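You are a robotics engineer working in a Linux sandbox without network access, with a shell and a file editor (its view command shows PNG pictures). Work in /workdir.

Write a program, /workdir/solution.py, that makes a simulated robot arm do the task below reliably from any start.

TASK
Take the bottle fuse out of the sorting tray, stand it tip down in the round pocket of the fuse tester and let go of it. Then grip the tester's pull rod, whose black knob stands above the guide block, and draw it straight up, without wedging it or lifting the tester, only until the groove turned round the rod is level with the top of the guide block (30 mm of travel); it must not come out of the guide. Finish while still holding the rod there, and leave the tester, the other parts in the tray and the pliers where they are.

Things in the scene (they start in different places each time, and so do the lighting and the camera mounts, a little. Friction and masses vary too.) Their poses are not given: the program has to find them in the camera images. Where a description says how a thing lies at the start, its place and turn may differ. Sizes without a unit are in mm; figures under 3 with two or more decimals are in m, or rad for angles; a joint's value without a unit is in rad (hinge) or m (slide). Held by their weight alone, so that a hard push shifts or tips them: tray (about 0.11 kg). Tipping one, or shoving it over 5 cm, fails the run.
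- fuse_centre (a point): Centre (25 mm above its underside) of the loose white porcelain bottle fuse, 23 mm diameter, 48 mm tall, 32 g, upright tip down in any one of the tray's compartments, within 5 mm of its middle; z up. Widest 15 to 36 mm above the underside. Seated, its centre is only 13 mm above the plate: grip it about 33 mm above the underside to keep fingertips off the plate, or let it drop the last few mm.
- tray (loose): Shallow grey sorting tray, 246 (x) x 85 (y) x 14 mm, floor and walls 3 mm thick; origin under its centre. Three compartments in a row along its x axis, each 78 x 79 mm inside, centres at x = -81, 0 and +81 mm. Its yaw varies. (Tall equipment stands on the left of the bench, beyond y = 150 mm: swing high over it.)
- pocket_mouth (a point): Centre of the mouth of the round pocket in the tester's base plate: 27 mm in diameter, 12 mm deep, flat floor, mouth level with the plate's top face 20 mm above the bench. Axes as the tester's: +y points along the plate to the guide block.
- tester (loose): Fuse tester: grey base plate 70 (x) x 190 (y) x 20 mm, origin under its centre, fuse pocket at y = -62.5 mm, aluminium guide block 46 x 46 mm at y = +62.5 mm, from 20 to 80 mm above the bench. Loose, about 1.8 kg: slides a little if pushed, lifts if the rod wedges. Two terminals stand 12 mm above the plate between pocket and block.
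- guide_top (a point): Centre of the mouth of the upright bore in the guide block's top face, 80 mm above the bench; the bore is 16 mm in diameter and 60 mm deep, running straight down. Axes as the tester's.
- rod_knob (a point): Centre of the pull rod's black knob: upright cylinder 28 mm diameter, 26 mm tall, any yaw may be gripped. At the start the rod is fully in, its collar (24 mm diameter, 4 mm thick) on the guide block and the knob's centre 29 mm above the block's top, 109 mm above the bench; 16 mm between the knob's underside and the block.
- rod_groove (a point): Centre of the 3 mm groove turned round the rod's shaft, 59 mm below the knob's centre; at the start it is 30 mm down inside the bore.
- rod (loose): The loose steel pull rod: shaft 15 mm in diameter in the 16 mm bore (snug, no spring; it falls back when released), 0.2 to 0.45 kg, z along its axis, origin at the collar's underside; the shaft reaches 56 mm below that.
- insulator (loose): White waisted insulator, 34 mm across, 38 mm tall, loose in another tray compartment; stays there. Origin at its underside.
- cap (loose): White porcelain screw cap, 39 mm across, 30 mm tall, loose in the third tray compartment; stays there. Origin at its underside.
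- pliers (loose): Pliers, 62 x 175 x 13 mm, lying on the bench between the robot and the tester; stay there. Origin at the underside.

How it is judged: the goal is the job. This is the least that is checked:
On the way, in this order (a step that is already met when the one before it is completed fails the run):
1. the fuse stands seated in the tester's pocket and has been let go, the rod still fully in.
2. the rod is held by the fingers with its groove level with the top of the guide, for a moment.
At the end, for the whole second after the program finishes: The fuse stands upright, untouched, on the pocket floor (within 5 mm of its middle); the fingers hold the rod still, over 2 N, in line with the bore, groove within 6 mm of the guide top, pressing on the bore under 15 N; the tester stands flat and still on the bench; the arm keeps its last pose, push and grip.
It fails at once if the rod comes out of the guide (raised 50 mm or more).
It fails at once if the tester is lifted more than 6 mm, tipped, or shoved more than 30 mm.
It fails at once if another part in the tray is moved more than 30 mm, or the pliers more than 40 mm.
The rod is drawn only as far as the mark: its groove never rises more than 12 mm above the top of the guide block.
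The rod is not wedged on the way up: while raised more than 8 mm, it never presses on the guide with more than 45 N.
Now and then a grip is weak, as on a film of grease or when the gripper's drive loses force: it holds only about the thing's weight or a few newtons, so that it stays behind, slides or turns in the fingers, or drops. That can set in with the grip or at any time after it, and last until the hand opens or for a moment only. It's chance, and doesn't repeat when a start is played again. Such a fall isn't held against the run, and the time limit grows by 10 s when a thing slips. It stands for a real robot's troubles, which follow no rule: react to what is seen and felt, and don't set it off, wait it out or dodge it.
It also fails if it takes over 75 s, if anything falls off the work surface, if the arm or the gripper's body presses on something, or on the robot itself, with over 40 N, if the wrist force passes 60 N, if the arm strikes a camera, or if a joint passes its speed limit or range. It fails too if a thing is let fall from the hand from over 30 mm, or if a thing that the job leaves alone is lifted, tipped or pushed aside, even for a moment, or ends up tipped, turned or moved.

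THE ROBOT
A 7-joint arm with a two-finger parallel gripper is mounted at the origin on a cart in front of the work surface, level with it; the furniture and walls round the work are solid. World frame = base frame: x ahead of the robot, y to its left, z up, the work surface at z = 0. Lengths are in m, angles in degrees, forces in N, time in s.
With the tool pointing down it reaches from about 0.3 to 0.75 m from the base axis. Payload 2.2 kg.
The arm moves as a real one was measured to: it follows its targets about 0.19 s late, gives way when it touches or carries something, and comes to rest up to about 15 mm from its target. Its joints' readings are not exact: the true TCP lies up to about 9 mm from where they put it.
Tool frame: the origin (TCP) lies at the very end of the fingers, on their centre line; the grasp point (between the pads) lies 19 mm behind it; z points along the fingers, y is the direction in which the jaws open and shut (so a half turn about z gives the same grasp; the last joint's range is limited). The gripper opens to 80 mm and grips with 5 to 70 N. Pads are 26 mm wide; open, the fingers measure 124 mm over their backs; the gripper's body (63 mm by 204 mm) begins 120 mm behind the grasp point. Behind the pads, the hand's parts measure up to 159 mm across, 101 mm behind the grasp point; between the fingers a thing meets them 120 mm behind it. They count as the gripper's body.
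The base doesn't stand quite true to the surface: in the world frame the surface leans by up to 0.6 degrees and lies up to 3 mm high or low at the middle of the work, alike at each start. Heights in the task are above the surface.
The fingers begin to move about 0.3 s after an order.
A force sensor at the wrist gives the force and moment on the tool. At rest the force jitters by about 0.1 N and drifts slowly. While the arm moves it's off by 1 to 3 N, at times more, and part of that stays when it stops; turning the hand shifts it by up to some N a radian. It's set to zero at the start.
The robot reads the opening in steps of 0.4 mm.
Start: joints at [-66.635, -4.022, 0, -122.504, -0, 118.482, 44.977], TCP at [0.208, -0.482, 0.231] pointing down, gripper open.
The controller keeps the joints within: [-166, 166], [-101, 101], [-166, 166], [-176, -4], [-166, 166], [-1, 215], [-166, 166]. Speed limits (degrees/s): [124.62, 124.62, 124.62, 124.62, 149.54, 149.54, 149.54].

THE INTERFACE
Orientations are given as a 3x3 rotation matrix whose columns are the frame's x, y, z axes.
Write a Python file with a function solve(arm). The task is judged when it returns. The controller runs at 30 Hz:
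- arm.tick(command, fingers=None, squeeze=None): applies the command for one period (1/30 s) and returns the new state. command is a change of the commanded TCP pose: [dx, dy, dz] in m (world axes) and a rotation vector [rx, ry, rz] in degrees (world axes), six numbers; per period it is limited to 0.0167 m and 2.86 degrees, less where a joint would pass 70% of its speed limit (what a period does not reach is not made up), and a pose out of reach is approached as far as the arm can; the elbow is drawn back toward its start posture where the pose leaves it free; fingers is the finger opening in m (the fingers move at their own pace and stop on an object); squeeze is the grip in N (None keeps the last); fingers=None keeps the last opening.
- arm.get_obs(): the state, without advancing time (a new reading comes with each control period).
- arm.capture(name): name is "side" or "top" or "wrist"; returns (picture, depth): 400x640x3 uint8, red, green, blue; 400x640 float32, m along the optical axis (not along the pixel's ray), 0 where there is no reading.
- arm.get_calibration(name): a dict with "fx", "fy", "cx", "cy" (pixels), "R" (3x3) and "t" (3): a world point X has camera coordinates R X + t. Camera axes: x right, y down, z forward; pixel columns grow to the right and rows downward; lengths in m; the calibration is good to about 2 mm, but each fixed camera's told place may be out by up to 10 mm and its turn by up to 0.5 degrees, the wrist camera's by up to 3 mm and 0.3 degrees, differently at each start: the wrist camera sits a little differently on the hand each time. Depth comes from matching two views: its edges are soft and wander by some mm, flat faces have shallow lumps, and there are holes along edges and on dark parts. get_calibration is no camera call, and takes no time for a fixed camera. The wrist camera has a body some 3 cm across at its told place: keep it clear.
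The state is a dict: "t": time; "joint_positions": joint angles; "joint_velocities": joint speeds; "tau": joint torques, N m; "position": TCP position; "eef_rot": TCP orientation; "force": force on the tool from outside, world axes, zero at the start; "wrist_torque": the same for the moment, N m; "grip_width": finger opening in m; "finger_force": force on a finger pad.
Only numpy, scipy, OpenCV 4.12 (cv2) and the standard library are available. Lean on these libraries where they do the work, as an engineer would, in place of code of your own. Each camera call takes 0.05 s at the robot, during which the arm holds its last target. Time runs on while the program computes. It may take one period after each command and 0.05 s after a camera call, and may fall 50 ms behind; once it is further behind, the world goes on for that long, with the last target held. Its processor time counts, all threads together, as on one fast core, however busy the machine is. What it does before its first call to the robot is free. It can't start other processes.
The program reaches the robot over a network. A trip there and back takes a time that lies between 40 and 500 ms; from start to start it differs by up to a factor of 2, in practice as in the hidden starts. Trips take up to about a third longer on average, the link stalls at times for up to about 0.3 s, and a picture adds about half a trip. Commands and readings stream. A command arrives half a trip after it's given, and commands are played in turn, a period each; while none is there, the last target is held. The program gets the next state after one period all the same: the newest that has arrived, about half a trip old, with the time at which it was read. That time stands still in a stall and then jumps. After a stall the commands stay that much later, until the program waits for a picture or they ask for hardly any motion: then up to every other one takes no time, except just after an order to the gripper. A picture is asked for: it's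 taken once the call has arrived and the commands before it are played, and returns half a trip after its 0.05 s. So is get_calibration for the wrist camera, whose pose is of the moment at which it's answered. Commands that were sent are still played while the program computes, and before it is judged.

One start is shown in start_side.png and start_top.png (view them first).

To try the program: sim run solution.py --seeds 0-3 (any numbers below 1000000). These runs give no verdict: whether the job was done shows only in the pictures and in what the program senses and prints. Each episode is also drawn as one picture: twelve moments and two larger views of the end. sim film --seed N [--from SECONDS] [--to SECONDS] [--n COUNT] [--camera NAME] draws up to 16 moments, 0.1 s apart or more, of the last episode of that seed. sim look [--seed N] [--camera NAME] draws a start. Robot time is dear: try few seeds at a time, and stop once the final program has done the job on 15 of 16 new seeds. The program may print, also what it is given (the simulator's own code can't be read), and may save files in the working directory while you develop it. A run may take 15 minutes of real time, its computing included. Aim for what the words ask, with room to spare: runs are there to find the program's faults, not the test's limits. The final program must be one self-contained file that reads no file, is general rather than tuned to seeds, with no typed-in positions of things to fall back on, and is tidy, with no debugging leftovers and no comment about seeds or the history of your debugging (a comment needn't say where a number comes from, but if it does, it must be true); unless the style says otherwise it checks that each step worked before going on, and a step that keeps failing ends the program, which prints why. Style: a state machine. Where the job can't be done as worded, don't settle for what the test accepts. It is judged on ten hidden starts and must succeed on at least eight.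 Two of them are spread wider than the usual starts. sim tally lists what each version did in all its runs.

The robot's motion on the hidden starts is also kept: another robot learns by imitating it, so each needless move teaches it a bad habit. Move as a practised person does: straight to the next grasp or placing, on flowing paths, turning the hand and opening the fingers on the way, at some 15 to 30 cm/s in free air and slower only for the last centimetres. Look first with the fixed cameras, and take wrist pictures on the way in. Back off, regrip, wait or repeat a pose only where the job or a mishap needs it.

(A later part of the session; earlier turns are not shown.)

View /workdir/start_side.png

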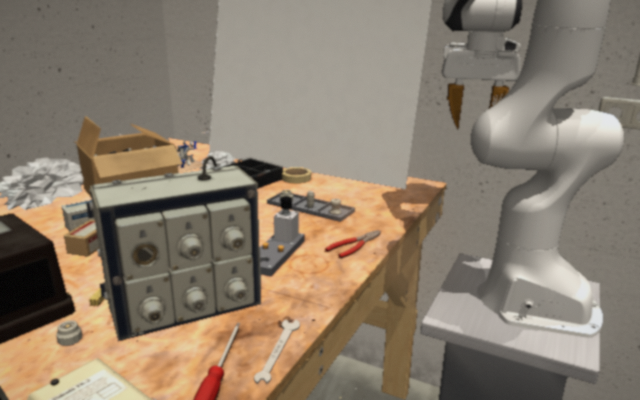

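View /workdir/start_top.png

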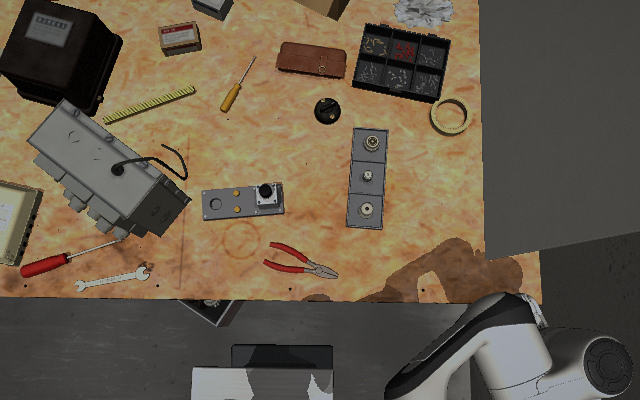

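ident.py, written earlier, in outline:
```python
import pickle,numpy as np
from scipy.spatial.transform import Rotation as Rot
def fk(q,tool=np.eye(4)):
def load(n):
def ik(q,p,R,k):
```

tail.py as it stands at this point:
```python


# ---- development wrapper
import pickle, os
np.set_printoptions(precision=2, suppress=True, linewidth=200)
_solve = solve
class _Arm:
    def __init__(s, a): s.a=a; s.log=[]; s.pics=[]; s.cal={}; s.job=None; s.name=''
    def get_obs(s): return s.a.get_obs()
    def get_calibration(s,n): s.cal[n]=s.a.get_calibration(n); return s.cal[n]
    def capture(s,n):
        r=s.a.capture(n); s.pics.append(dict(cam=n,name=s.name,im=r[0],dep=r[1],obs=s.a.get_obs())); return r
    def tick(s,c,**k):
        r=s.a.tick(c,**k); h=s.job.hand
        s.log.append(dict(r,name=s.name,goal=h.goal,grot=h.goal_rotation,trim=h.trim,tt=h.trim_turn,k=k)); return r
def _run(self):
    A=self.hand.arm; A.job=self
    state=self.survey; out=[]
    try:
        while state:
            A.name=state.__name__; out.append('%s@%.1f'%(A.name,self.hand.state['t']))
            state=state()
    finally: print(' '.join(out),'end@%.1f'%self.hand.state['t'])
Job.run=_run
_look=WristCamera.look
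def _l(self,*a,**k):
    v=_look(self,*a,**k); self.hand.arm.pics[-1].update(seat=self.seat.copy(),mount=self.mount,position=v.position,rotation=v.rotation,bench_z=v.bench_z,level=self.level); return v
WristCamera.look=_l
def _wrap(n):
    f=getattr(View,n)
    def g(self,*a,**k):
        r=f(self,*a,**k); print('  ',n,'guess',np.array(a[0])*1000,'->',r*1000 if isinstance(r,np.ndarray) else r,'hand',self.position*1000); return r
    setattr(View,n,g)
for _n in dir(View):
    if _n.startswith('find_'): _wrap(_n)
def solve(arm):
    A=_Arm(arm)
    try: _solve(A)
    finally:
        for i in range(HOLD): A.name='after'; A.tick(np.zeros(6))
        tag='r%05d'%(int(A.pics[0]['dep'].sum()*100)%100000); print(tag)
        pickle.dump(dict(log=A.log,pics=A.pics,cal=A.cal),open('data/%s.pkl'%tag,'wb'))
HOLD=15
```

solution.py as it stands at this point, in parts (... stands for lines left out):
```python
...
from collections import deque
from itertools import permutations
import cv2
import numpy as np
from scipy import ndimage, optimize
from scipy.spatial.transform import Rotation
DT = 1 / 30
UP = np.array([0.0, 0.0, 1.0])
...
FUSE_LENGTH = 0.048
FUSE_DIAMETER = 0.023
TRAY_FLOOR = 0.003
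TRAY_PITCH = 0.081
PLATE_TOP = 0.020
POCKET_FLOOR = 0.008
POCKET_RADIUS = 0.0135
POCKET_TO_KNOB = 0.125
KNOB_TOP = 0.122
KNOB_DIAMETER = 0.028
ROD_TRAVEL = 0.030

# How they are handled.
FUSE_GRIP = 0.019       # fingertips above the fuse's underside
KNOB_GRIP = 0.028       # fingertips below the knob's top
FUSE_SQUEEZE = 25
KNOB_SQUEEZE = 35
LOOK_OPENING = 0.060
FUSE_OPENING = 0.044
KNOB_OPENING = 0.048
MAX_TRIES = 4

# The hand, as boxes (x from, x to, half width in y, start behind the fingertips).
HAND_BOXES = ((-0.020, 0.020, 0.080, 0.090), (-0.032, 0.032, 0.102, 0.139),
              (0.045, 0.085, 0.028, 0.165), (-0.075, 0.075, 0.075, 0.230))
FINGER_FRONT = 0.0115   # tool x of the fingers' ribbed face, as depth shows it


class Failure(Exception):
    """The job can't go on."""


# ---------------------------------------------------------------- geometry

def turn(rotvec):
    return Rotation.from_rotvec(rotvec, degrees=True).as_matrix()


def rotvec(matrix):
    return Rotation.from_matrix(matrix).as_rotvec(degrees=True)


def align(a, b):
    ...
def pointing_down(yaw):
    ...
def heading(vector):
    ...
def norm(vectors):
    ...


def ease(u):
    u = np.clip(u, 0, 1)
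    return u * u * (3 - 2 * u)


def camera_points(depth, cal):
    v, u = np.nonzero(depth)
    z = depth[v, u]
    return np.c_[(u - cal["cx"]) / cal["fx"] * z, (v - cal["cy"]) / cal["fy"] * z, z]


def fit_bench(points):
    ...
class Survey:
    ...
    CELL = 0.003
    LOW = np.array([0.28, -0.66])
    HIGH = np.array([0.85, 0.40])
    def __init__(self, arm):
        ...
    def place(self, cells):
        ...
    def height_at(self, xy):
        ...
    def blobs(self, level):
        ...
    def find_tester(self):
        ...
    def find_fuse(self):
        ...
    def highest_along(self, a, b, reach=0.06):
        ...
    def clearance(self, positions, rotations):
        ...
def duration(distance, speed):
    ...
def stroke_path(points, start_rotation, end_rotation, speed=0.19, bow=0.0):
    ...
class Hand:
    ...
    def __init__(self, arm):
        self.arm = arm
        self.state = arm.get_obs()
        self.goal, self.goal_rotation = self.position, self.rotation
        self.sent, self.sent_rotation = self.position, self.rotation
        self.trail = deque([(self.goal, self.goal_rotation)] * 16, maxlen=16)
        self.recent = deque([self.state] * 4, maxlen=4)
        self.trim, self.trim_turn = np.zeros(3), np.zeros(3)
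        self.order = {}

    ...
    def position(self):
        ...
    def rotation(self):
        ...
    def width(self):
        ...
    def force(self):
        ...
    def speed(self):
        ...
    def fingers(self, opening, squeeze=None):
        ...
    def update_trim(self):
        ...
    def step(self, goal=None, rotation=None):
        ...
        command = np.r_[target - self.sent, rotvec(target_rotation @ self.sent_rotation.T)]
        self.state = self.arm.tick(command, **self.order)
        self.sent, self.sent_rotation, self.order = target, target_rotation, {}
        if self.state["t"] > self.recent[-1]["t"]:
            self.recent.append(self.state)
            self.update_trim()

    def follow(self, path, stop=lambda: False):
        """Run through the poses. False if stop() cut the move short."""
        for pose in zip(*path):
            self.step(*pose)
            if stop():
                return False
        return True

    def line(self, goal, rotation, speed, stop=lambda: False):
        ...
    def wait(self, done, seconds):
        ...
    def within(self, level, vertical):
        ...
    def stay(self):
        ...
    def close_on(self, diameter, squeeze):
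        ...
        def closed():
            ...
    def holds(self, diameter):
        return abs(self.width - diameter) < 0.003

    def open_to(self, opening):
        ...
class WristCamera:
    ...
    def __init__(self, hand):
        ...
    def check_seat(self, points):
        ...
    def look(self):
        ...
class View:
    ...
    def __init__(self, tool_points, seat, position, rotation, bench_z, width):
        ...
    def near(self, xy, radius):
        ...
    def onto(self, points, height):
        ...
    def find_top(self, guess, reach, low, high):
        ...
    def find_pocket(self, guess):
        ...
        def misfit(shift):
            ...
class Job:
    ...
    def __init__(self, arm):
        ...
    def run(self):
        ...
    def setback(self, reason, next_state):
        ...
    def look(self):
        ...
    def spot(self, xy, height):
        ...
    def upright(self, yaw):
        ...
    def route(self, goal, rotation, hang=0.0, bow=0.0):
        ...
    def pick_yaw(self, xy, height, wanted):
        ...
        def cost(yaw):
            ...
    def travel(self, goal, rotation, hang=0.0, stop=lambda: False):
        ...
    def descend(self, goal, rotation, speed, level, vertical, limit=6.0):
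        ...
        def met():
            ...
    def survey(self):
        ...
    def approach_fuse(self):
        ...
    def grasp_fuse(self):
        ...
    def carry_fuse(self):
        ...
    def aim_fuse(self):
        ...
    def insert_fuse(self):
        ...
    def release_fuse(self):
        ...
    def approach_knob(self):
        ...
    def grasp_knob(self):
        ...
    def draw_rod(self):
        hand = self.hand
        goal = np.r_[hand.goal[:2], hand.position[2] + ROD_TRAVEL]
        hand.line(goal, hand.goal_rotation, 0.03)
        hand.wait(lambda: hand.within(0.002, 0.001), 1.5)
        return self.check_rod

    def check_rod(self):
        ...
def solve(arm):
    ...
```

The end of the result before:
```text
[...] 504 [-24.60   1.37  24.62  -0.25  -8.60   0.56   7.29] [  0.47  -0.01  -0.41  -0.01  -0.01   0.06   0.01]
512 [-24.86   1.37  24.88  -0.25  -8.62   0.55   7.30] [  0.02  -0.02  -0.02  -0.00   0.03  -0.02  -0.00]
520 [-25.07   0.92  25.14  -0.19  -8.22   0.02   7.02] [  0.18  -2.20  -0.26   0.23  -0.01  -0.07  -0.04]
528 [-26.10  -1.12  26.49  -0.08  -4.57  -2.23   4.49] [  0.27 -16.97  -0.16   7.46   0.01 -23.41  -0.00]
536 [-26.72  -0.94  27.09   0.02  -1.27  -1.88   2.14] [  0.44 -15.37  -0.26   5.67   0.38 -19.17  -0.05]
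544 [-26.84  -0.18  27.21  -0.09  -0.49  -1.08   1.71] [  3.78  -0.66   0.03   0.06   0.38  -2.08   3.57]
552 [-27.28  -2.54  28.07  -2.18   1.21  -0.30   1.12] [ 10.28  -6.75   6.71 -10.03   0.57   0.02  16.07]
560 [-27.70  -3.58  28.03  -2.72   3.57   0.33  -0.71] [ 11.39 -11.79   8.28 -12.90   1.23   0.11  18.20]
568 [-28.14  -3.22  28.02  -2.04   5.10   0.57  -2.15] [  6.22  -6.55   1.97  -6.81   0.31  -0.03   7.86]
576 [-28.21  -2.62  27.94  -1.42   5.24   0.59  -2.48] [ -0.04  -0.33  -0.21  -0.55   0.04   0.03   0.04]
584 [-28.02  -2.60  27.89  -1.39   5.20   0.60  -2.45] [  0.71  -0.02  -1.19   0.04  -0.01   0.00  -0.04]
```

```bash
cd /workdir; cat > id2.py <<'E'
from ident import *
import ident
def qc(L,k,W):
    q=Q0.copy();o=[]
    for p,R,s in L:
        for it in range(2):
            T,J=fk(q,TOOL);Ji=np.linalg.pinv(J)
            q=q+Ji@np.r_[p-T[:3,3],Rot.from_matrix(R@T[:3,:3].T).as_rotvec()]+(it==0)*k*(np.eye(7)-Ji@J)@((Q0-q)*W)
        o.append(q)
    return np.degrees(o)
if __name__=='__main__':
  for n in('e5457','r73620'):
    L=load(n);q=np.array([s['joint_positions'] for p,R,s in L])
    for W in([0,0,1,0,0,0,0],[0,1,1,1,1,1,0],[0,0,1,0,1,0,0]):
      for k in(.02,.03,.04,.05,.07): print(n,W,k,np.sqrt(((qc(L,k,np.array(W))[:-8]-q[8:])**2).mean(0)))
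E
python3 id2.py
```

```text
e5457 [0, 0, 1, 0, 0, 0, 0] 0.02 [  0.61   1.22   0.60   1.24   1.11   1.03   1.02]
e5457 [0, 0, 1, 0, 0, 0, 0] 0.03 [  1.15   1.21   1.19   1.24   1.40   1.04   1.31]
e5457 [0, 0, 1, 0, 0, 0, 0] 0.04 [  2.01   1.21   2.10   1.24   1.61   1.04   1.49]
e5457 [0, 0, 1, 0, 0, 0, 0] 0.05 [  2.59   1.20   2.71   1.24   1.74   1.04   1.60]
e5457 [0, 0, 1, 0, 0, 0, 0] 0.07 [  3.33   1.20   3.48   1.24   1.89   1.04   1.73]
e5457 [0, 1, 1, 1, 1, 1, 0] 0.02 [  0.41   1.22   0.44   1.24   1.27   1.03   1.16]
e5457 [0, 1, 1, 1, 1, 1, 0] 0.03 [  1.57   1.21   1.65   1.24   1.55   1.04   1.42]
e5457 [0, 1, 1, 1, 1, 1, 0] 0.04 [  2.33   1.21   2.45   1.24   1.72   1.04   1.57]
e5457 [0, 1, 1, 1, 1, 1, 0] 0.05 [  2.84   1.20   2.98   1.24   1.82   1.04   1.66]
e5457 [0, 1, 1, 1, 1, 1, 0] 0.07 [  3.49   1.20   3.65   1.24   1.93   1.04   1.76]
e5457 [0, 0, 1, 0, 1, 0, 0] 0.02 [  0.37   1.22   0.37   1.24   1.22   1.03   1.12]
e5457 [0, 0, 1, 0, 1, 0, 0] 0.03 [  1.42   1.21   1.49   1.24   1.50   1.04   1.38]
e5457 [0, 0, 1, 0, 1, 0, 0] 0.04 [  2.22   1.21   2.33   1.24   1.68   1.04   1.54]
e5457 [0, 0, 1, 0, 1, 0, 0] 0.05 [  2.75   1.20   2.88   1.24   1.79   1.04   1.64]
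e5457 [0, 0, 1, 0, 1, 0, 0] 0.07 [  3.43   1.20   3.58   1.24   1.91   1.04   1.75]
r73620 [0, 0, 1, 0, 0, 0, 0] 0.02 [  0.66   1.38   0.63   0.98   1.24   1.33   1.31]
r73620 [0, 0, 1, 0, 0, 0, 0] 0.03 [  0.97   1.37   0.96   0.98   1.26   1.34   1.32]
r73620 [0, 0, 1, 0, 0, 0, 0] 0.04 [  1.78   1.37   1.75   0.98   1.31   1.34   1.34]
r73620 [0, 0, 1, 0, 0, 0, 0] 0.05 [  2.34   1.36   2.28   0.98   1.35   1.34   1.35]
r73620 [0, 0, 1, 0, 0, 0, 0] 0.07 [  3.04   1.36   2.96   0.97   1.40   1.34   1.36]
r73620 [0, 1, 1, 1, 1, 1, 0] 0.02 [  0.46   1.38   0.50   0.98   1.25   1.33   1.34]
r73620 [0, 1, 1, 1, 1, 1, 0] 0.03 [  1.44   1.37   1.44   0.98   1.31   1.34   1.36]
r73620 [0, 1, 1, 1, 1, 1, 0] 0.04 [  2.20   1.37   2.16   0.98   1.36   1.34   1.38]
r73620 [0, 1, 1, 1, 1, 1, 0] 0.05 [  2.70   1.36   2.65   0.97   1.40   1.34   1.39]
r73620 [0, 1, 1, 1, 1, 1, 0] 0.07 [  3.35   1.36   3.27   0.97   1.45   1.34   1.40]
r73620 [0, 0, 1, 0, 1, 0, 0] 0.02 [  0.54   1.38   0.58   0.98   1.25   1.33   1.35]
r73620 [0, 0, 1, 0, 1, 0, 0] 0.03 [  1.55   1.37   1.55   0.98   1.32   1.34   1.38]
r73620 [0, 0, 1, 0, 1, 0, 0] 0.04 [  2.31   1.37   2.27   0.98   1.38   1.34   1.39]
r73620 [0, 0, 1, 0, 1, 0, 0] 0.05 [  2.82   1.36   2.77   0.97   1.42   1.34   1.40]
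r73620 [0, 0, 1, 0, 1, 0, 0] 0.07 [  3.46   1.36   3.39   0.97   1.47   1.34   1.42]
```

```bash
cd /workdir; cat > id3.py <<'E'
from id2 import *
L=load('e5457');q=np.array([s['joint_positions'] for p,R,s in L])
c=qc(L,.02,np.array([0,0,1,0,1,0,0]))
for i in range(8,len(L),8): print(i,c[i-8]-q[i],L[i][2]['joint_velocities'],(L[i-8][0]-L[i][2]['position'])*1000)
E
python3 id3.py | head -60
```

```text
8 [  0.02  -0.00  -0.01  -0.01  -0.00   0.01  -0.03] [ -0.05   0.00   0.95   0.01  -0.05  -0.00   0.03] [  0.02   0.05  -0.07]
16 [  0.25  -0.31  -0.08  -0.59   0.09   0.68  -0.84] [  7.66  -0.02   6.48  -3.11   0.01  -0.05 -11.01] [  1.65   0.98  -0.98]
24 [  0.25  -0.48  -0.05  -1.04   0.29   1.45  -1.70] [ 13.51   0.00   9.98  -5.75  -0.00   5.77 -19.24] [  3.01   0.61  -1.84]
32 [  0.16   0.06  -0.02  -0.64   0.45   1.46  -2.22] [ 17.02   4.15  11.47  -2.42   0.01   7.39 -24.77] [  4.09  -0.45  -3.42]
40 [ -0.12   0.77   0.01   0.41   0.17   0.91  -2.14] [ 18.14   9.19  11.20   0.05  -0.02   9.70 -27.53] [  4.46  -4.52  -2.46]
48 [ -0.29   1.84   0.20   1.98  -0.90   0.26  -1.83] [ 17.15  15.27   8.77  11.24  -0.37   4.24 -27.32] [  8.31 -10.11  -1.22]
56 [ -0.12   2.63   0.57   2.77  -1.61   0.14  -2.00] [ 14.51  17.50   4.98  15.79  -5.61   0.90 -22.12] [ 13.96  -8.32  -3.30]
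64 [ -0.42   2.30   0.71   2.63  -1.69  -0.05  -1.48] [ 11.86  14.62   0.46  14.26  -4.10   0.02 -15.23] [ 12.28  -8.43  -2.18]
72 [ -0.36   1.39   0.32   1.91  -1.60  -0.25  -1.03] [  3.63   5.40  -0.93   5.42  -0.00   0.04  -4.54] [  6.79  -9.64   0.43]
80 [ -0.06   0.86   0.02   1.34  -1.21  -0.23  -0.57] [  3.65  -0.04  -4.84   0.58   0.03   0.03  -1.77] [  4.51  -7.30   1.27]
88 [ -0.13   0.79   0.15   1.23  -0.85  -0.21  -0.58] [  4.37  -0.01  -4.34   0.24  -0.00   0.03  -0.25] [  4.77  -5.33   1.17]
96 [ -0.56   0.74   0.54   1.18  -0.52  -0.20  -0.69] [  1.34   0.09  -1.61   0.05  -0.05   0.05  -0.22] [  5.00  -4.43   1.51]
104 [ -0.40   0.92   0.35   0.30  -0.56   1.03  -0.65] [  4.16   9.59  -4.32  -1.18   0.03  11.07   0.01] [  3.94  -3.61  -5.57]
112 [ -0.36   0.77   0.30  -0.36  -0.99   1.70  -0.37] [  3.67  12.61  -4.20  -3.62   0.07  14.92   0.02] [  1.80  -3.66  -8.02]
120 [ -0.45  -0.29   0.40  -0.42  -0.91   1.02  -0.42] [  2.75   1.14  -2.79  -0.05  -0.00   1.30  -0.14] [  1.77  -3.78   1.64]
128 [ -0.08  -0.34  -0.01  -0.42  -0.58   0.95  -0.62] [  2.54  -0.10  -2.46   0.03  -0.01   0.31  -0.16] [  1.56  -3.46   1.87]
136 [ -0.88  -0.36   0.81  -0.43  -0.28   0.86  -0.67] [  0.50  -0.01  -0.48  -0.03  -0.05  -0.04  -0.03] [  1.99  -1.85   2.31]
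144 [ -0.44  -0.36   0.36  -0.39  -0.01   0.85  -0.83] [  1.34   0.02  -1.35   0.01   0.00   0.13  -0.16] [  2.27  -1.65   2.36]
152 [ -0.37   0.10   0.31   0.36   0.19   0.55  -0.82] [  2.44  -0.07  -1.68   0.22  -0.01   0.02  -0.01] [  5.35  -2.22   2.45]
160 [ -0.32   0.73   0.28   1.09   0.35   0.20  -0.75] [  2.15   0.04  -1.64   1.24  -0.05   0.10   0.04] [  7.39  -2.58   0.73]
168 [ -0.30   0.92   0.25   1.23   0.55   0.09  -0.82] [  1.40   0.10  -1.49   0.19   0.01  -0.05  -0.03] [  7.35  -2.07  -0.49]
176 [ -0.25   0.88   0.20   1.20   0.76   0.09  -0.96] [  1.22   0.03  -1.30   0.04  -0.01   0.01   0.03] [  7.59  -1.45  -0.27]
184 [ -0.24   0.44   0.14   0.54   0.99   0.34  -1.23] [  0.64   0.06  -1.41   0.04   0.05  -0.00  -0.24] [  5.14  -0.20  -0.15]
192 [ -0.21  -0.22   0.09  -0.47   1.22   0.70  -1.39] [  0.39  -0.04  -1.24  -0.02   0.00  -0.04  -0.83] [  1.49   2.11  -0.09]
200 [ -0.14  -0.50   0.04  -0.87   1.36   0.86  -1.43] [  0.88  -0.02  -1.00  -0.13   0.30   0.02  -0.46] [  0.36   3.23   0.20]
208 [ -0.12  -0.51  -0.00  -0.85   1.38   0.86  -1.45] [  0.92  -0.01  -0.84  -0.02   0.39   0.00  -0.18] [  0.39   2.96   0.34]
216 [ -0.03  -0.68  -0.04  -1.05   1.37   0.95  -1.29] [  1.61   0.05  -0.40  -0.51   0.48   0.03   0.04] [  0.13   3.62   0.86]
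224 [  0.02  -0.99  -0.08  -1.35   1.32   1.12  -0.93] [  1.84   0.02  -0.36  -0.64   0.46   0.05   0.08] [ -0.38   3.80   2.12]
232 [  0.01  -1.15  -0.11  -1.49   1.31   1.21  -0.76] [  0.93   0.02  -0.72  -0.05   0.26   0.02  -0.04] [ -0.65   3.29   2.98]
240 [  0.07  -1.16  -0.15  -1.48   1.34   1.21  -0.83] [  0.49  -0.02  -0.64   0.00   0.25  -0.00   0.01] [ -0.47   3.50   3.07]
248 [  0.06  -1.03  -0.20  -1.29   1.40   1.14  -1.08] [  0.00  -0.05  -1.04   0.03   0.12  -0.03   0.06] [  0.16   2.77   3.09]
256 [ -0.06  -0.73  -0.14  -0.82   1.49   0.97  -1.53] [ -0.01  -0.03  -1.50  -0.06   0.30   0.10  -0.99] [  1.80   1.55   3.11]
264 [ -0.10  -0.53  -0.08  -0.51   1.50   0.84  -1.59] [ -0.05   0.01  -0.49  -0.03   0.24   0.07  -0.44] [  3.07   1.24   3.11]
272 [  0.03  -0.53  -0.20  -0.50   1.53   0.84  -1.59] [ -0.07  -0.04   0.00  -0.06   0.12  -0.00  -0.03] [  3.16   1.37   3.11]
280 [  0.15  -0.68  -0.30  -0.46   1.56   0.65  -1.59] [ -0.03  -0.02  -0.19  -0.04   0.12   0.03  -0.27] [  3.21   1.46   4.70]
288 [  0.25  -0.95  -0.39  -0.31   1.59   0.08  -1.60] [ -0.04  -1.42  -0.06  -0.01   0.08   0.01  -0.09] [  2.69   1.89   7.79]
296 [  0.32  -0.88  -0.45  -0.20   1.61  -0.35  -1.60] [  0.17  -1.04  -0.23  -0.00   0.28   0.09  -0.08] [  1.20   2.71   7.18]
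304 [  0.35  -0.80  -0.48  -0.19   1.62  -0.37  -1.61] [  0.23   0.02  -0.28  -0.01   0.10  -0.04  -0.02] [  0.83   2.87   6.38]
312 [  0.38  -0.70  -0.51  -0.23   1.63  -0.24  -1.62] [  0.23   0.01  -0.21   0.06   0.10  -0.05  -0.11] [  0.82   2.86   5.25]
320 [  0.40  -0.29  -0.54  -0.37   1.63   0.31  -1.62] [  0.26   0.05  -0.17  -0.06   0.09   0.01  -0.07] [  0.83   2.86   0.76]
328 [  0.43  -0.00  -0.56  -0.46   1.64   0.79  -1.62] [  0.13   0.65  -0.18  -0.17   0.07   0.03  -0.06] [  1.33   2.61  -2.23]
336 [  0.45  -0.07  -0.59  -0.47   1.65   0.84  -1.64] [  0.13   0.07  -0.12   0.06   0.07   0.01  -0.03] [  1.81   2.41  -1.47]
344 [  0.48  -0.73  -0.62  -0.23   1.68  -0.14  -1.65] [  0.09  -2.30  -0.12   0.41   0.12  -0.15  -0.04] [  1.47   2.57   5.77]
352 [  0.50  -1.89  -0.63   0.20   1.74  -2.24  -1.67] [  0.15 -14.75   0.03   9.13   0.48 -22.50  -0.44] [ -1.81   5.00  18.06]
360 [  0.49  -0.64  -0.68   0.36   1.64  -1.66  -1.61] [  0.32  -8.12  -0.02   1.72   0.48  -8.02  -0.12] [ -2.33   5.16   7.03]
368 [  0.55  -1.04  -0.42  -0.87   1.49  -0.73  -0.76] [  4.65  -0.09   0.02  -1.87   0.78   0.08   0.08] [ -4.39   9.39   2.89]
376 [  0.19  -2.63   0.25  -2.63   1.20   0.27   0.77] [  8.12  -8.35   3.36 -11.39  -0.04   0.07  10.04] [ -7.79  12.82   6.76]
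384 [  0.02  -2.83   0.30  -3.17   1.14   1.32   0.90] [  8.76 -11.77   4.93 -14.30  -0.05  -0.02  13.37] [ -7.51  10.32   5.43]
392 [ -0.07  -2.50   0.31  -2.89   1.20   1.61   0.82] [  7.38  -9.11   3.77 -11.83  -0.03   2.49  11.15] [ -5.83   8.26   4.08]
400 [ -0.16  -2.07   0.33  -2.31   1.30   1.46   0.69] [  4.14  -4.64   0.52  -5.83   0.02   1.43   4.85] [ -3.74   6.98   3.85]
408 [ -0.01  -1.59   0.03  -1.72   1.32   1.29   0.46] [ -0.04  -0.29  -0.02  -0.54   0.02   0.26   0.07] [ -1.64   5.09   3.51]
416 [  0.34  -1.58  -0.32  -1.68   1.34   1.25   0.45] [ -0.00   0.00  -0.12  -0.01   0.07   0.03  -0.05] [ -1.51   5.11   3.71]
424 [  0.33  -1.58  -0.28  -1.68   1.35   1.24   0.44] [  0.08  -0.03  -0.20  -0.02   0.04   0.03  -0.01] [ -1.47   5.42   3.71]
432 [  0.46  -0.83  -0.40  -1.38   1.31   1.36   0.47] [  1.03   0.59  -1.14  -9.45  -0.01  12.11   0.05] [ -0.53   5.22  -0.75]
440 [  0.47   0.60  -0.39  -0.62   1.06   1.77   0.57] [  1.09  12.11  -1.29  -8.75  -0.04  20.25   0.31] [  2.76   3.53  -7.64]
448 [  0.48  -0.08  -0.36  -0.45   0.91   1.31   0.63] [  0.85   5.65  -1.16   0.04   0.04   4.72  -0.00] [  4.01   2.69  -0.53]
456 [  0.48  -0.38  -0.35  -0.45   0.96   0.97   0.60] [  0.81   0.02  -0.79  -0.04  -0.04   0.13   0.05] [  3.42   2.90   1.81]
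464 [  0.48  -0.38  -0.37  -0.45   1.01   0.95   0.56] [  0.71  -0.06  -0.67  -0.06  -0.02  -0.02  -0.05] [  3.31   2.93   1.77]
472 [  0.46  -0.39  -0.35  -0.45   1.05   0.94   0.53] [  0.14   0.03  -0.23  -0.07  -0.01   0.14  -0.04] [  3.33   3.08   1.79]
480 [  0.52   0.59  -0.40  -0.64   1.00   1.86   0.57] [  0.67   4.74  -0.74  -2.82   0.01   8.45   0.04] [  2.34   3.28  -7.40]
Exception ignored on flushing sys.stdout:
BrokenPipeError: [Errno 32] Broken pipe
```

```bash
cd /workdir; cat > id4.py <<'E'
from id2 import *
from scipy.optimize import least_squares
KQ=np.array([40,30,50,25,35,25,10.]);DQ=np.array([4,6,5,5,3,2,1.])
D=[]
for n in('e5457','e5433','r73620','r31136'):
    L=load(n);q=np.array([s['joint_positions'] for p,R,s in L]);v=np.array([s['joint_velocities'] for p,R,s in L]);t=np.array([s['t'] for p,R,s in L])
    c=qc(L,.02,np.array([0,0,1,0,1,0,0]))
    J=np.array([fk(np.radians(x),TOOL)[1] for x in q]); TF=np.eye(4);TF[2,3]=.107
    JF=np.array([fk(np.radians(x),TF)[1] for x in q])
    D.append((c,q,v,J,JF,t))
pickle.dump(D,open('D.pkl','wb'))
for name,ji in(('tcp',3),('flange',4)):
 for kx in(400,750):
  for dl in (3,4,5):
    T=[];V=[]
    for d in D:
        c,q,v=d[:3];J=d[ji][dl:];e=np.radians(c[:-dl]-q[dl:]);w=np.radians(v[dl:])
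        Kx=np.array([kx]*3+[15]*3);Dx=np.array([37]*3+[2]*3)
        T.append(KQ*e-DQ*w+np.einsum('nij,ni->nj',J,Kx*np.einsum('nij,nj->ni',J,e)-Dx*np.einsum('nij,nj->ni',J,w)));V.append(v[dl:])
    T=np.vstack(T);V=np.vstack(V)
    o=[]
    for j in range(7):
        a=T[(V[:,j]>.4)&(V[:,j]<5),j];b=T[(V[:,j]<-.4)&(V[:,j]>-5),j]
        o.append('%5.2f %5.2f (%.2f)|'%(np.median(a),np.median(b),(np.median(abs(a-np.median(a)))+np.median(abs(b-np.median(b))))/2))
    print(name,kx,dl,*o)
E
python3 id4.py
```

```text
tcp 400 3  0.39  0.43 (0.41)| -0.14 -1.71 (1.10)|  3.25  0.10 (0.89)|  2.32 -1.21 (0.70)|  1.49 -1.48 (0.15)|  1.55 -1.26 (0.23)|  0.48 -0.40 (0.04)|
tcp 400 4  0.39  0.48 (0.39)| -0.20 -1.67 (0.90)|  2.16  0.13 (0.69)|  2.29 -0.93 (0.54)|  1.46 -1.48 (0.12)|  1.52 -1.21 (0.20)|  0.47 -0.40 (0.03)|
tcp 400 5  0.39  0.59 (0.33)| -0.26 -1.68 (0.74)|  1.33  0.16 (0.57)|  2.27 -0.50 (0.40)|  1.42 -1.47 (0.10)|  1.47 -1.17 (0.15)|  0.45 -0.39 (0.03)|
tcp 750 3  0.61  0.12 (0.97)| -0.56 -2.01 (1.74)|  7.17  0.37 (1.56)|  4.00 -3.04 (1.47)|  1.67 -1.51 (0.18)|  2.51 -1.93 (0.44)|  0.48 -0.40 (0.04)|
tcp 750 4  0.62  0.19 (0.93)| -0.64 -2.03 (1.64)|  5.47  0.47 (1.36)|  3.98 -2.41 (1.16)|  1.63 -1.51 (0.15)|  2.44 -1.81 (0.40)|  0.47 -0.40 (0.03)|
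tcp 750 5  0.63  0.44 (0.81)| -0.73 -2.03 (1.56)|  3.86  0.52 (1.04)|  3.94 -1.78 (0.86)|  1.59 -1.50 (0.13)|  2.33 -1.71 (0.34)|  0.45 -0.39 (0.03)|
flange 400 3  0.13 -0.45 (0.30)|  0.56 -1.95 (0.94)|  3.14 -0.25 (0.65)|  1.32 -1.33 (0.54)|  1.28 -1.37 (0.11)|  0.81 -0.68 (0.09)|  0.48 -0.40 (0.04)|
flange 400 4  0.09 -0.40 (0.28)|  0.51 -1.94 (0.75)|  2.09 -0.20 (0.51)|  1.30 -1.03 (0.40)|  1.25 -1.35 (0.10)|  0.78 -0.64 (0.07)|  0.47 -0.40 (0.03)|
flange 400 5  0.04 -0.29 (0.24)|  0.45 -1.94 (0.56)|  1.10 -0.17 (0.38)|  1.27 -0.71 (0.24)|  1.23 -1.30 (0.06)|  0.75 -0.61 (0.06)|  0.45 -0.39 (0.03)|
flange 750 3  0.06 -1.62 (0.76)|  0.92 -3.46 (1.33)|  7.11 -0.28 (1.20)|  2.06 -3.27 (1.28)|  1.28 -1.31 (0.11)|  0.88 -0.74 (0.19)|  0.48 -0.40 (0.04)|
flange 750 4  0.03 -1.54 (0.73)|  0.83 -3.42 (1.32)|  5.37 -0.22 (1.06)|  2.04 -2.68 (1.03)|  1.26 -1.28 (0.10)|  0.88 -0.70 (0.15)|  0.47 -0.40 (0.03)|
flange 750 5  0.01 -1.29 (0.62)|  0.75 -3.38 (1.22)|  3.79 -0.13 (0.74)|  1.99 -2.02 (0.73)|  1.23 -1.26 (0.08)|  0.87 -0.66 (0.11)|  0.45 -0.39 (0.03)|
```

```bash
cd /workdir; cat > id5.py <<'E'
from id2 import *
KQ=np.array([40,30,50,25,35,25,10.]);DQ=np.array([4,6,5,5,3,2,1.])
D=pickle.load(open('D.pkl','rb'))
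for dl in (5,6,7,8):
  print(dl)
  for sel in ([0],[1],[2],[3]):
    T=[];V=[]
    for k in sel:
        d=D[k];c,q,v=d[:3];J=d[4][dl:];e=np.radians(c[:-dl]-q[dl:]);w=np.radians(v[dl:])
        Kx=np.array([400]*3+[15]*3);Dx=np.array([37]*3+[2]*3)
        T.append(KQ*e-DQ*w+np.einsum('nij,ni->nj',J,Kx*np.einsum('nij,nj->ni',J,e)-Dx*np.einsum('nij,nj->ni',J,w)));V.append(v[dl:])
    T=np.vstack(T);V=np.vstack(V)
    o=[]
    for j in range(7):
        a=T[(V[:,j]>.3)&(V[:,j]<3),j];b=T[(V[:,j]<-.3)&(V[:,j]>-3),j]
        o.append('%5.2f %5.2f (%.2f)|'%(np.median(a),np.median(b),(np.median(abs(a-np.median(a)))+np.median(abs(b-np.median(b))))/2))
    print(*o)
E
python3 id5.py 2>/dev/null
```

```text
5
 0.00   nan (nan)|  0.35 -2.09 (0.49)|  0.65 -0.12 (0.34)|  1.44 -0.56 (0.13)|  1.19 -1.31 (0.08)|  0.70 -0.60 (0.01)|  0.40 -0.37 (0.02)|
 0.16 -0.30 (0.24)|  0.19 -2.41 (0.62)|  0.82  0.05 (0.30)|  1.47 -0.55 (0.14)|  1.24 -1.25 (0.01)|  0.77 -0.53 (0.03)|  0.39 -0.38 (0.01)|
 0.13   nan (nan)|  0.45 -1.44 (0.31)|  1.15 -0.36 (0.27)|  1.25 -1.08 (0.27)|  1.23 -1.21 (0.06)|  0.76 -0.61 (0.06)|  0.49 -0.41 (0.02)|
 0.14   nan (nan)|  0.49 -0.90 (0.37)|  1.40 -0.51 (0.38)|  1.19 -0.85 (0.32)|  1.22 -1.25 (0.05)|  0.71 -0.62 (0.07)|  0.41 -0.41 (0.01)|
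6
-0.07   nan (nan)|  0.18 -2.03 (0.29)| -0.08 -0.07 (0.25)|  1.39 -0.48 (0.10)|  1.17 -1.30 (0.05)|  0.70 -0.57 (0.03)|  0.39 -0.36 (0.01)|
 0.12 -0.29 (0.25)|  0.15 -2.30 (0.32)| -0.03  0.09 (0.31)|  1.41 -0.44 (0.11)|  1.22 -1.25 (0.02)|  0.77 -0.51 (0.04)|  0.40 -0.37 (0.01)|
 0.11   nan (nan)|  0.38 -1.98 (0.26)|  0.51 -0.32 (0.19)|  1.24 -0.70 (0.16)|  1.21 -1.17 (0.05)|  0.72 -0.54 (0.05)|  0.47 -0.40 (0.01)|
 0.11   nan (nan)|  0.41 -1.75 (0.41)|  0.53 -0.49 (0.20)|  1.18 -0.37 (0.19)|  1.19 -1.25 (0.04)|  0.67 -0.57 (0.04)|  0.40 -0.40 (0.01)|
7
-0.10   nan (nan)| -0.04 -1.90 (0.26)| -0.40 -0.03 (0.24)|  1.26 -0.37 (0.11)|  1.13 -1.23 (0.10)|  0.70 -0.55 (0.04)|  0.38 -0.36 (0.01)|
-0.04 -0.10 (0.24)| -0.11 -1.94 (0.35)| -0.98  0.14 (0.36)|  1.27 -0.34 (0.14)|  1.21 -1.22 (0.04)|  0.77 -0.50 (0.04)|  0.40 -0.36 (0.01)|
 0.08   nan (nan)|  0.30 -2.48 (0.20)| -0.01 -0.30 (0.25)|  1.24 -0.54 (0.08)|  1.18 -1.15 (0.05)|  0.70 -0.51 (0.06)|  0.45 -0.39 (0.01)|
 0.08   nan (nan)|  0.30 -2.29 (0.20)| -0.13 -0.47 (0.13)|  1.15 -0.06 (0.20)|  1.17 -1.18 (0.02)|  0.64 -0.46 (0.08)|  0.39 -0.39 (0.01)|
8
-0.13   nan (nan)| -0.31 -1.87 (0.32)| -1.11  0.03 (0.32)|  1.16 -0.36 (0.22)|  1.04 -1.14 (0.14)|  0.70 -0.53 (0.05)|  0.38 -0.35 (0.01)|
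-0.11  0.24 (0.35)| -0.47 -1.92 (0.38)| -1.86  0.18 (0.40)|  1.15 -0.22 (0.25)|  1.19 -1.17 (0.06)|  0.77 -0.49 (0.05)|  0.40 -0.36 (0.01)|
 0.04   nan (nan)|  0.23 -2.66 (0.28)| -0.52 -0.29 (0.34)|  1.24 -0.11 (0.14)|  1.14 -1.10 (0.06)|  0.66 -0.44 (0.09)|  0.44 -0.38 (0.01)|
 0.05   nan (nan)|  0.25 -1.79 (0.75)| -1.01 -0.46 (0.30)|  1.08  0.03 (0.19)|  1.13 -1.14 (0.02)|  0.60 -0.45 (0.09)|  0.38 -0.37 (0.01)|
```

```bash
cd /workdir; cat > fake.py <<'E'
from ident import *
from collections import deque
KQ=np.array([40,30,50,25,35,25,10.]);DQ=np.array([4,6,5,5,3,2,1.])
TF=np.eye(4);TF[2,3]=.107
class Fake:
    def __init__(s,delay=4,fs=1.):
        s.q=Q0.copy();s.v=np.zeros(7);s.c=Q0.copy();T=fk(Q0,TOOL)[0];s.p=T[:3,3].copy();s.R=T[:3,:3].copy()
        s.buf=deque([Q0.copy()]*delay);s.t=0;s.f=np.array([.25,1.15,.3,.88,1.2,.62,.39])*fs;s.o=np.array([0,-.9,0,.4,0,.08,0]);s.F=np.zeros(3)
    def get_obs(s):
        T=fk(s.q,TOOL)[0]
        return dict(t=s.t,position=T[:3,3],eef_rot=T[:3,:3],joint_positions=np.degrees(s.q),joint_velocities=np.degrees(s.v),force=s.F,grip_width=.05)
    def tick(s,c,**k):
        s.p=s.p+c[:3];s.R=Rot.from_rotvec(c[3:],degrees=True).as_matrix()@s.R;q=s.c
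        for it in range(2):
            T,J=fk(q,TOOL);Ji=np.linalg.pinv(J)
            q=q+Ji@np.r_[s.p-T[:3,3],Rot.from_matrix(s.R@T[:3,:3].T).as_rotvec()]+(it==0)*.02*(np.eye(7)-Ji@J)@((Q0-q)*[0,0,1,0,1,0,0])
        s.c=q;s.buf.append(q);qc=s.buf.popleft()
        J=fk(s.q,TF)[1];Jt=fk(s.q,TOOL)[1]
        K=np.diag(KQ)+J.T@np.diag([400]*3+[15]*3)@J;D=np.diag(DQ)+J.T@np.diag([37]*3+[2]*3)@J
        M=np.diag([.5,.5,.4,.15,.1,.1,.08])+4*J[:3].T@J[:3];h=1/120
        A=M/h+D+K*h
        for i in range(4):
            b=M@s.v/h+K@(qc-s.q)-s.o+Jt[:3].T@s.F;v=s.v.copy()
            for it in range(8):
                for j in range(7):
                    r=b[j]-A[j]@v+A[j,j]*v[j];v[j]=np.sign(r)*max(abs(r)-s.f[j],0)/A[j,j]
            s.v=v;s.q=s.q+h*v
        s.t+=1/30;return s.get_obs()
if __name__=='__main__':
  for n in('e5457','r73620'):
    L=load(n)
    for dl in(3,4,5):
        a=Fake(dl);E=[]
        for p,R,s in L:
            o=a.tick(np.r_[p-a.p,Rot.from_matrix(R@a.R.T).as_rotvec(degrees=True)]);E.append(o['position']-s['position'])
        print(n,dl,np.median(np.abs(E),0)*1000,np.percentile(np.abs(E),90,0)*1000)
E
python3 fake.py
cat > ctl.py <<'E'
from fake import *
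import solution as S,sys
from multiprocessing import Pool
class H(S.Hand):
    P=dict()
    def update_trim(self):
        P=self.P
        points = np.array([pose[0] for pose in self.trail]);rotations = np.array([pose[1] for pose in self.trail])
        pace = S.norm(points[-1] - points[0]) / (len(points) /30)
        gain = P['ki'] /30 / (1 + (pace / P['v']) ** 2)
        steps = np.diff(points[:-3], axis=0);errors = points[:-4] - self.position
        along = (-(errors * steps).sum(1) / np.maximum((steps * steps).sum(1), 1e-12)).clip(0, 1)
        error = min(errors + along[:, None] * steps, key=S.norm)
        et = min(S.rotvec(rotations[:-3] @ self.rotation.T), key=S.norm)
        if not hasattr(self,'I'): self.I=np.zeros(6);self.ff=np.zeros(6)
        self.I+=gain*np.r_[error.clip(-.003,.003),np.radians(et.clip(-.6,.6))]
        q=np.radians(self.state['joint_positions']);J=fk(q,TOOL)[1];JF=fk(q,TF)[1]
        K=np.diag(KQ)+JF.T@np.diag([400]*3+[15]*3)@JF
        dq=np.linalg.pinv(J)@np.r_[self.goal-self.position,np.radians(S.rotvec(self.goal_rotation@self.rotation.T))]
        u=P['c']*np.array([.25,1.15,.3,.88,1.2,.62,.39])*np.clip(np.degrees(dq)/P['d'],-1,1)+P['o']*np.array([0,-.9,0,.4,0,.08,0])
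        self.ff+=P['a']*(J@np.linalg.solve(K,u)-self.ff)
        x=self.I+self.ff;self.trim=x[:3];self.trim_turn=np.degrees(x[3:])
def trial(P,seed,Hc=None):
    r=np.random.default_rng(seed);a=Fake(r.integers(3,8),r.uniform(.85,1.15,7));h=(Hc or H)(a);h.P=P
    f=np.array([r.uniform(.36,.62),r.uniform(-.4,-.2),.09]);p=np.array([r.uniform(.42,.64),r.uniform(-.15,.1),.08]);R=S.pointing_down(r.uniform(-20,20));out=[]
    def rec(n):
        e=[];er=[]
        for i in range(n): h.step();e.append(h.position-h.goal);er.append(S.rotvec(h.rotation@h.goal_rotation.T))
        e=np.array(e[9:])*1000;out.append([S.norm(e[3,:2]),S.norm(e[-1,:2]),abs(e[3,2]),abs(e[-1,2]),S.norm(np.array(er[-1][:2]))])
    def pic():
        h.wait(lambda:h.speed<.02 and h.within(.02,.02),1)
        for i in range(6):a.tick(np.zeros(6))
    h.line(f,R,.19);pic();h.line(f+[*r.uniform(-.012,.012,2),-.065],S.turn([1.5,0,0])@R,.09);rec(33);R=h.goal_rotation
    h.follow(S.stroke_path(np.array([h.goal,np.r_[h.goal[:2],.08],p]),R,R));pic()
    h.line(p+[*(r.uniform(-.012,.012,2)+[.016,0]),-.035],R,.09);rec(18);h.line(h.goal-[0,0,.016],R,.03);rec(25)
    t=r.uniform(0,6.3);k=np.r_[p[:2]+.125*np.array([np.cos(t),np.sin(t)]),.15]
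    h.follow(S.stroke_path(np.array([h.goal,np.r_[h.goal[:2],.15],k]),R,R));pic()
    h.line(k+[*r.uniform(-.004,.004,2),-.056],R,.08);rec(33);a.F=np.array([0,0,-3.]);h.line(h.goal+[0,0,.03],R,.03);rec(33)
    return out
def ev(P): return P,np.sqrt((np.array([trial(P,s) for s in range(6)])**2).mean(0))
if __name__=='__main__':
    B=dict(ki=1,v=.09,c=.8,d=.15,o=1,a=.5)
    Ps=[dict(B,ki=2.6,c=0,o=0),B,dict(B,ki=0),dict(B,ki=.5),dict(B,c=.6),dict(B,d=.3),dict(B,d=.07),dict(B,v=.03),dict(B,v=.03,ki=1.8),dict(B,c=1,d=.3),dict(B,o=0),dict(B,a=.25)]
    for P,r in Pool(4).map(ev,Ps): print(P,'\n  xy1',r[:,0],'xy2',r[:,1],'z1',r[:,2],'z2',r[:,3],'rot',r[:,4])
E
OMP_NUM_THREADS=1 python3 ctl.py
```

```text
e5457 3 [  0.41   0.62   0.83] [  6.59  11.37   8.58]
e5457 4 [  0.37   0.52   0.68] [  4.60   7.33   5.86]
e5457 5 [  0.33   0.43   0.54] [  2.49   2.97   2.61]
r73620 3 [  0.81   0.98   1.20] [  3.96   5.48  16.18]
r73620 4 [  0.63   0.89   1.01] [  2.99   4.26  12.28]
r73620 5 [  0.49   0.80   0.81] [  2.23   3.09   8.57]
{'ki': 2.6, 'v': 0.09, 'c': 0, 'd': 0.15, 'o': 0, 'a': 0.5} 
  xy1 [  4.85   5.88   2.96   5.60   6.00] xy2 [  2.37   3.99   2.94   3.29   3.69] z1 [  1.27   1.78   0.77   2.38   7.57] z2 [  1.80   2.47   0.94   1.85   2.76] rot [  0.54   0.84   0.35   0.21   0.33]
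{'ki': 1, 'v': 0.09, 'c': 0.8, 'd': 0.15, 'o': 1, 'a': 0.5} 
  xy1 [  2.20   1.91   1.32   1.40   0.65] xy2 [  1.75   0.97   0.90   0.88   0.64] z1 [  1.75   1.47   0.39   1.35   4.57] z2 [  0.62   0.86   0.53   0.57   3.66] rot [  0.41   0.22   0.16   0.15   0.12]
{'ki': 0, 'v': 0.09, 'c': 0.8, 'd': 0.15, 'o': 1, 'a': 0.5} 
  xy1 [  2.33   2.53   1.40   1.38   1.49] xy2 [  1.52   1.04   1.12   0.68   1.53] z1 [  1.35   1.37   0.48   1.40   5.99] z2 [  0.66   0.69   0.46   0.65   6.00] rot [  0.37   0.17   0.23   0.19   0.37]
{'ki': 0.5, 'v': 0.09, 'c': 0.8, 'd': 0.15, 'o': 1, 'a': 0.5} 
  xy1 [  2.20   1.91   1.19   1.13   0.82] xy2 [  1.61   0.76   0.85   0.77   0.78] z1 [  1.57   1.41   0.44   1.33   5.14] z2 [  0.55   0.74   0.40   0.70   4.95] rot [  0.40   0.19   0.17   0.14   0.17]
{'ki': 1, 'v': 0.09, 'c': 0.6, 'd': 0.15, 'o': 1, 'a': 0.5} 
  xy1 [  1.99   2.79   1.42   1.61   1.23] xy2 [  1.14   1.44   1.07   1.37   0.84] z1 [  1.25   1.31   0.61   0.79   5.62] z2 [  0.80   0.97   1.01   0.71   4.41] rot [  0.26   0.31   0.19   0.16   0.11]
{'ki': 1, 'v': 0.09, 'c': 0.8, 'd': 0.3, 'o': 1, 'a': 0.5} 
  xy1 [  2.13   1.74   1.25   1.48   0.65] xy2 [  1.65   0.86   1.08   1.04   0.71] z1 [  1.85   1.41   0.39   1.33   4.38] z2 [  0.96   0.91   0.43   0.86   3.48] rot [  0.36   0.22   0.19   0.15   0.14]
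{'ki': 1, 'v': 0.09, 'c': 0.8, 'd': 0.07, 'o': 1, 'a': 0.5} 
  xy1 [  2.13   1.92   1.57   1.43   0.72] xy2 [  1.80   1.06   0.84   0.84   0.64] z1 [  1.73   1.48   0.42   1.38   4.45] z2 [  0.60   0.87   0.71   0.42   3.57] rot [  0.43   0.23   0.15   0.17   0.11]
{'ki': 1, 'v': 0.03, 'c': 0.8, 'd': 0.15, 'o': 1, 'a': 0.5} 
  xy1 [  2.23   1.91   1.20   1.04   0.79] xy2 [  1.66   0.80   0.82   0.97   0.60] z1 [  1.45   1.15   0.30   1.18   4.69] z2 [  0.57   0.55   0.34   0.62   3.78] rot [  0.39   0.20   0.17   0.15   0.12]
{'ki': 1.8, 'v': 0.03, 'c': 0.8, 'd': 0.15, 'o': 1, 'a': 0.5} 
  xy1 [  2.22   1.95   1.45   1.23   0.64] xy2 [  1.68   0.89   0.86   0.92   0.67] z1 [  1.53   1.19   0.30   1.29   4.04] z2 [  0.71   0.64   0.48   0.42   1.97] rot [  0.40   0.25   0.17   0.17   0.10]
{'ki': 1, 'v': 0.09, 'c': 1, 'd': 0.3, 'o': 1, 'a': 0.5} 
  xy1 [  1.80   1.32   1.39   1.22   0.68] xy2 [  1.78   1.20   0.78   0.67   0.64] z1 [  2.17   1.87   0.52   1.98   3.07] z2 [  1.08   1.12   0.61   0.72   2.50] rot [  0.34   0.18   0.17   0.14   0.14]
{'ki': 1, 'v': 0.09, 'c': 0.8, 'd': 0.15, 'o': 0, 'a': 0.5} 
  xy1 [  2.12   1.92   1.29   1.34   0.66] xy2 [  1.65   0.95   0.90   0.81   0.60] z1 [  3.08   1.48   0.39   1.44   4.54] z2 [  1.42   0.84   0.56   0.34   3.62] rot [  0.40   0.20   0.17   0.12   0.12]
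{'ki': 1, 'v': 0.09, 'c': 0.8, 'd': 0.15, 'o': 1, 'a': 0.25} 
  xy1 [  2.30   2.00   1.59   1.47   0.68] xy2 [  1.56   1.14   1.04   1.07   0.64] z1 [  1.97   1.44   0.39   1.51   4.50] z2 [  0.66   0.90   0.60   0.52   3.57] rot [  0.25   0.24   0.19   0.17   0.10]
```

```bash
cd /workdir; python3 - <<'E'
s=open('solution.py').read()
def rep(a,b):
    global s
    assert a in s,a
    s=s.replace(a,b)
rep('''FINGER_FRONT = 0.0115   # tool x of the fingers' ribbed face, as depth shows it
''','''FINGER_FRONT = 0.0115   # tool x of the fingers' ribbed face, as depth shows it
FINGER_GIVE = 0.00015   # the opening reads this much less per newton of grip

# The arm: its links (a, d, alpha), and a spring and friction model fitted to its recorded motion.
LINKS = ((0, 0.333, 0), (0, 0, -90), (0, 0.316, 90), (0.0825, 0, 90),
         (-0.0825, 0.384, -90), (0, 0, 90), (0.088, 0, 90))
FLANGE_TO_TCP = 0.2053
JOINT_STIFFNESS = np.diag([40.0, 30, 50, 25, 35, 25, 10])
FLANGE_STIFFNESS = np.diag([400.0, 400, 400, 15, 15, 15])
JOINT_FRICTION = np.array([0.25, 1.15, 0.3, 0.88, 1.2, 0.62, 0.39])
JOINT_BIAS = np.array([0, -0.9, 0, 0.4, 0, 0.08, 0])
''')
rep('''def camera_points(''','''def jacobians(joints, *points):
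    """The arm's Jacobian (linear rows, then angular) for each of the given points on the hand."""
    frame, origin = np.eye(3), np.zeros(3)
    axes, origins = [], []
    for (a, d, alpha), angle in zip(LINKS, joints):
        frame = frame @ turn([alpha, 0, 0])
        origin = origin + frame @ [a, 0, d]
        frame = frame @ turn([0, 0, angle])
        axes.append(frame[:, 2])
        origins.append(origin)
    return [np.c_[np.cross(axes, point - origins), axes].T for point in points]


def camera_points(''')
rep('''        self.trim, self.trim_turn = np.zeros(3), np.zeros(3)
''','''        self.integral, self.push = np.zeros(6), np.zeros(6)
        self.load = 0.0             # weight carried
''')
a=s.index('    def update_trim');b=s.index('    def follow(')
s=s[:a]+'''    def update_push(self):
        """Offset the target by enough to carry the load and most of each joint's friction."""
        flange = self.position - FLANGE_TO_TCP * self.rotation[:, 2]
        at_tcp, at_flange = jacobians(self.state["joint_positions"], self.position, flange)
        to_go = np.r_[self.goal - self.position, np.radians(rotvec(self.goal_rotation @ self.rotation.T))]
        joints_to_go = np.degrees(np.linalg.pinv(at_tcp) @ to_go)
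        torque = 0.85 * JOINT_FRICTION * (joints_to_go / 0.25).clip(-1, 1) + JOINT_BIAS + self.load * at_tcp[2]
        stiffness = JOINT_STIFFNESS + at_flange.T @ FLANGE_STIFFNESS @ at_flange
        self.push += 0.5 * (at_tcp @ np.linalg.solve(stiffness, torque) - self.push)

    def update_integral(self):
        """Integrate the distance to the stretch of reference that the lagging arm should be on."""
        points = np.array([pose[0] for pose in self.trail])
        rotations = np.array([pose[1] for pose in self.trail])
        pace = norm(points[-1] - points[0]) / (len(points) * DT)
        steps = np.diff(points[:-3], axis=0)
        errors = points[:-4] - self.position
        along = (-(errors * steps).sum(1) / np.maximum((steps * steps).sum(1), 1e-12)).clip(0, 1)
        error = min(errors + along[:, None] * steps, key=norm)
        error_turn = min(rotvec(rotations[:-3] @ self.rotation.T), key=norm)
        error = np.r_[error.clip(-0.003, 0.003), np.radians(error_turn.clip(-0.6, 0.6))]
        limit = np.array([0.010] * 3 + [0.03] * 3)
        self.integral = (self.integral + 1.6 * DT * error / (1 + (pace / 0.04) ** 2)).clip(-limit, limit)

    def step(self, goal=None, rotation=None):
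        """One control period toward the given pose, or holding the last one."""
        if goal is not None:
            self.goal, self.goal_rotation = goal, rotation
        self.trail.append((self.goal, self.goal_rotation))
        self.update_push()
        trim = self.integral + self.push
        target = self.goal + trim[:3]
        target_rotation = turn(np.degrees(trim[3:])) @ self.goal_rotation
        command = np.r_[target - self.sent, rotvec(target_rotation @ self.sent_rotation.T)]
        self.state = self.arm.tick(command, **self.order)
        self.sent, self.sent_rotation, self.order = target, target_rotation, {}
        if self.state["t"] > self.recent[-1]["t"]:
            self.recent.append(self.state)
            self.update_integral()

'''+s[b:]
rep("return abs(self.width - diameter) < 0.003",'return abs(self.width + FINGER_GIVE * self.state["finger_force"] - diameter) < 0.003')
rep("FUSE_SQUEEZE = 25","FUSE_SQUEEZE = 20")
rep("KNOB_SQUEEZE = 35","KNOB_SQUEEZE = 30")
rep("ROD_TRAVEL = 0.030\n","ROD_TRAVEL = 0.030\nROD_WEIGHT = 3.2\n")
rep('''        hand.line(goal, hand.goal_rotation, 0.03)''','''        hand.load = ROD_WEIGHT
        hand.line(goal, hand.goal_rotation, 0.03)''')
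open('solution.py','w').write(s)
t=open('tail.py').read().replace("trim=h.trim,tt=h.trim_turn","trim=(h.integral+h.push)[:3],tt=np.degrees((h.integral+h.push)[3:])");open('tail.py','w').write(t)
E
python3 -c "
from ctl import *
import time
print(np.sqrt((np.array([trial({},s,S.Hand) for s in range(3)])**2).mean(0)).T)
h=S.Hand(Fake());t=time.time()
for i in range(100):h.update_push();h.update_integral()
print(time.time()-t)"
cat solution.py tail.py > dev.py; sim run dev.py --seeds 0-1
```

```text
[[  0.98   1.96   1.23   1.42   0.68]
 [  1.42   0.85   0.99   0.45   0.75]
 [  1.83   1.53   0.22   1.67   3.38]
 [  0.90   0.75   0.15   0.47   2.07]
 [  0.26   0.17   0.17   0.11   0.12]]
0.051566123962402344
seed 0: ran (18.69 s, 0.12 s of it while the program computed)
  peaks (forces smoothed over 0.04 s; joint_speed as a share of its limit): {'wrist_N': 4.04, 'joint_speed': 0.31}
  printed:
       find_top guess [ 353.8  -293.64] -> [ 354.88 -298.31   50.36] hand [ 353.64 -292.08   81.17]
       find_pocket guess [582.41 -47.14] -> [580.06 -50.55] hand [565.76 -49.47  73.7 ]
       find_top guess [565.76 -49.47] -> [567.2  -49.62 102.44] hand [565.76 -49.47  73.7 ]
       find_top guess [580.06 -50.55] -> [580.51 -49.85  55.48] hand [579.86 -50.93  29.09]
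       find_top guess [ 471.81 -113.05] -> [ 470.37 -111.88  121.9 ] hand [ 471.49 -112.99  151.67]
       find_top guess [ 470.37 -111.88] -> [ 469.96 -112.26  154.7 ] hand [ 470.32 -112.28  126.03]
    rod 0.03270093924315676
    survey@0.0 approach_fuse@0.0 grasp_fuse@2.4 carry_fuse@4.4 aim_fuse@6.9 insert_fuse@7.6 release_fuse@9.6 approach_knob@10.5 grasp_knob@12.4 draw_rod@15.2 check_rod@16.3 end@16.8
    r31136
seed 1: ran (19.09 s, 0.16 s of it while the program computed)
  peaks (forces smoothed over 0.04 s; joint_speed as a share of its limit): {'wrist_N': 2.83, 'joint_speed': 0.25}
  printed:
       find_top guess [ 451.03 -221.32] -> [ 459.5  -238.47   50.43] hand [ 450.26 -221.55   83.33]
       find_pocket guess [511.3   33.09] -> [523.25  22.56] hand [494.67  32.14  79.65]
       find_top guess [494.67  32.14] -> [495.12  31.95 108.52] hand [494.67  32.14  79.65]
       find_top guess [523.25  22.56] -> [523.32  22.58  55.5 ] hand [523.25  22.15  26.97]
       find_top guess [606.89 -70.33] -> [602.03 -75.16 121.9 ] hand [607.49 -71.3  147.63]
       find_top guess [602.03 -75.16] -> [600.72 -74.72 153.44] hand [601.13 -75.05 126.49]
    rod 0.03144082775732604
    survey@0.0 approach_fuse@0.0 grasp_fuse@3.1 carry_fuse@5.1 aim_fuse@7.0 insert_fuse@7.8 release_fuse@9.7 approach_knob@10.7 grasp_knob@12.6 draw_rod@15.6 check_rod@16.8 end@17.2
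    r73620
seed 0 drawn, picture: /workdir/pics/film_12_0.png
seed 1 drawn, picture: /workdir/pics/film_12_1.png
2 run
```

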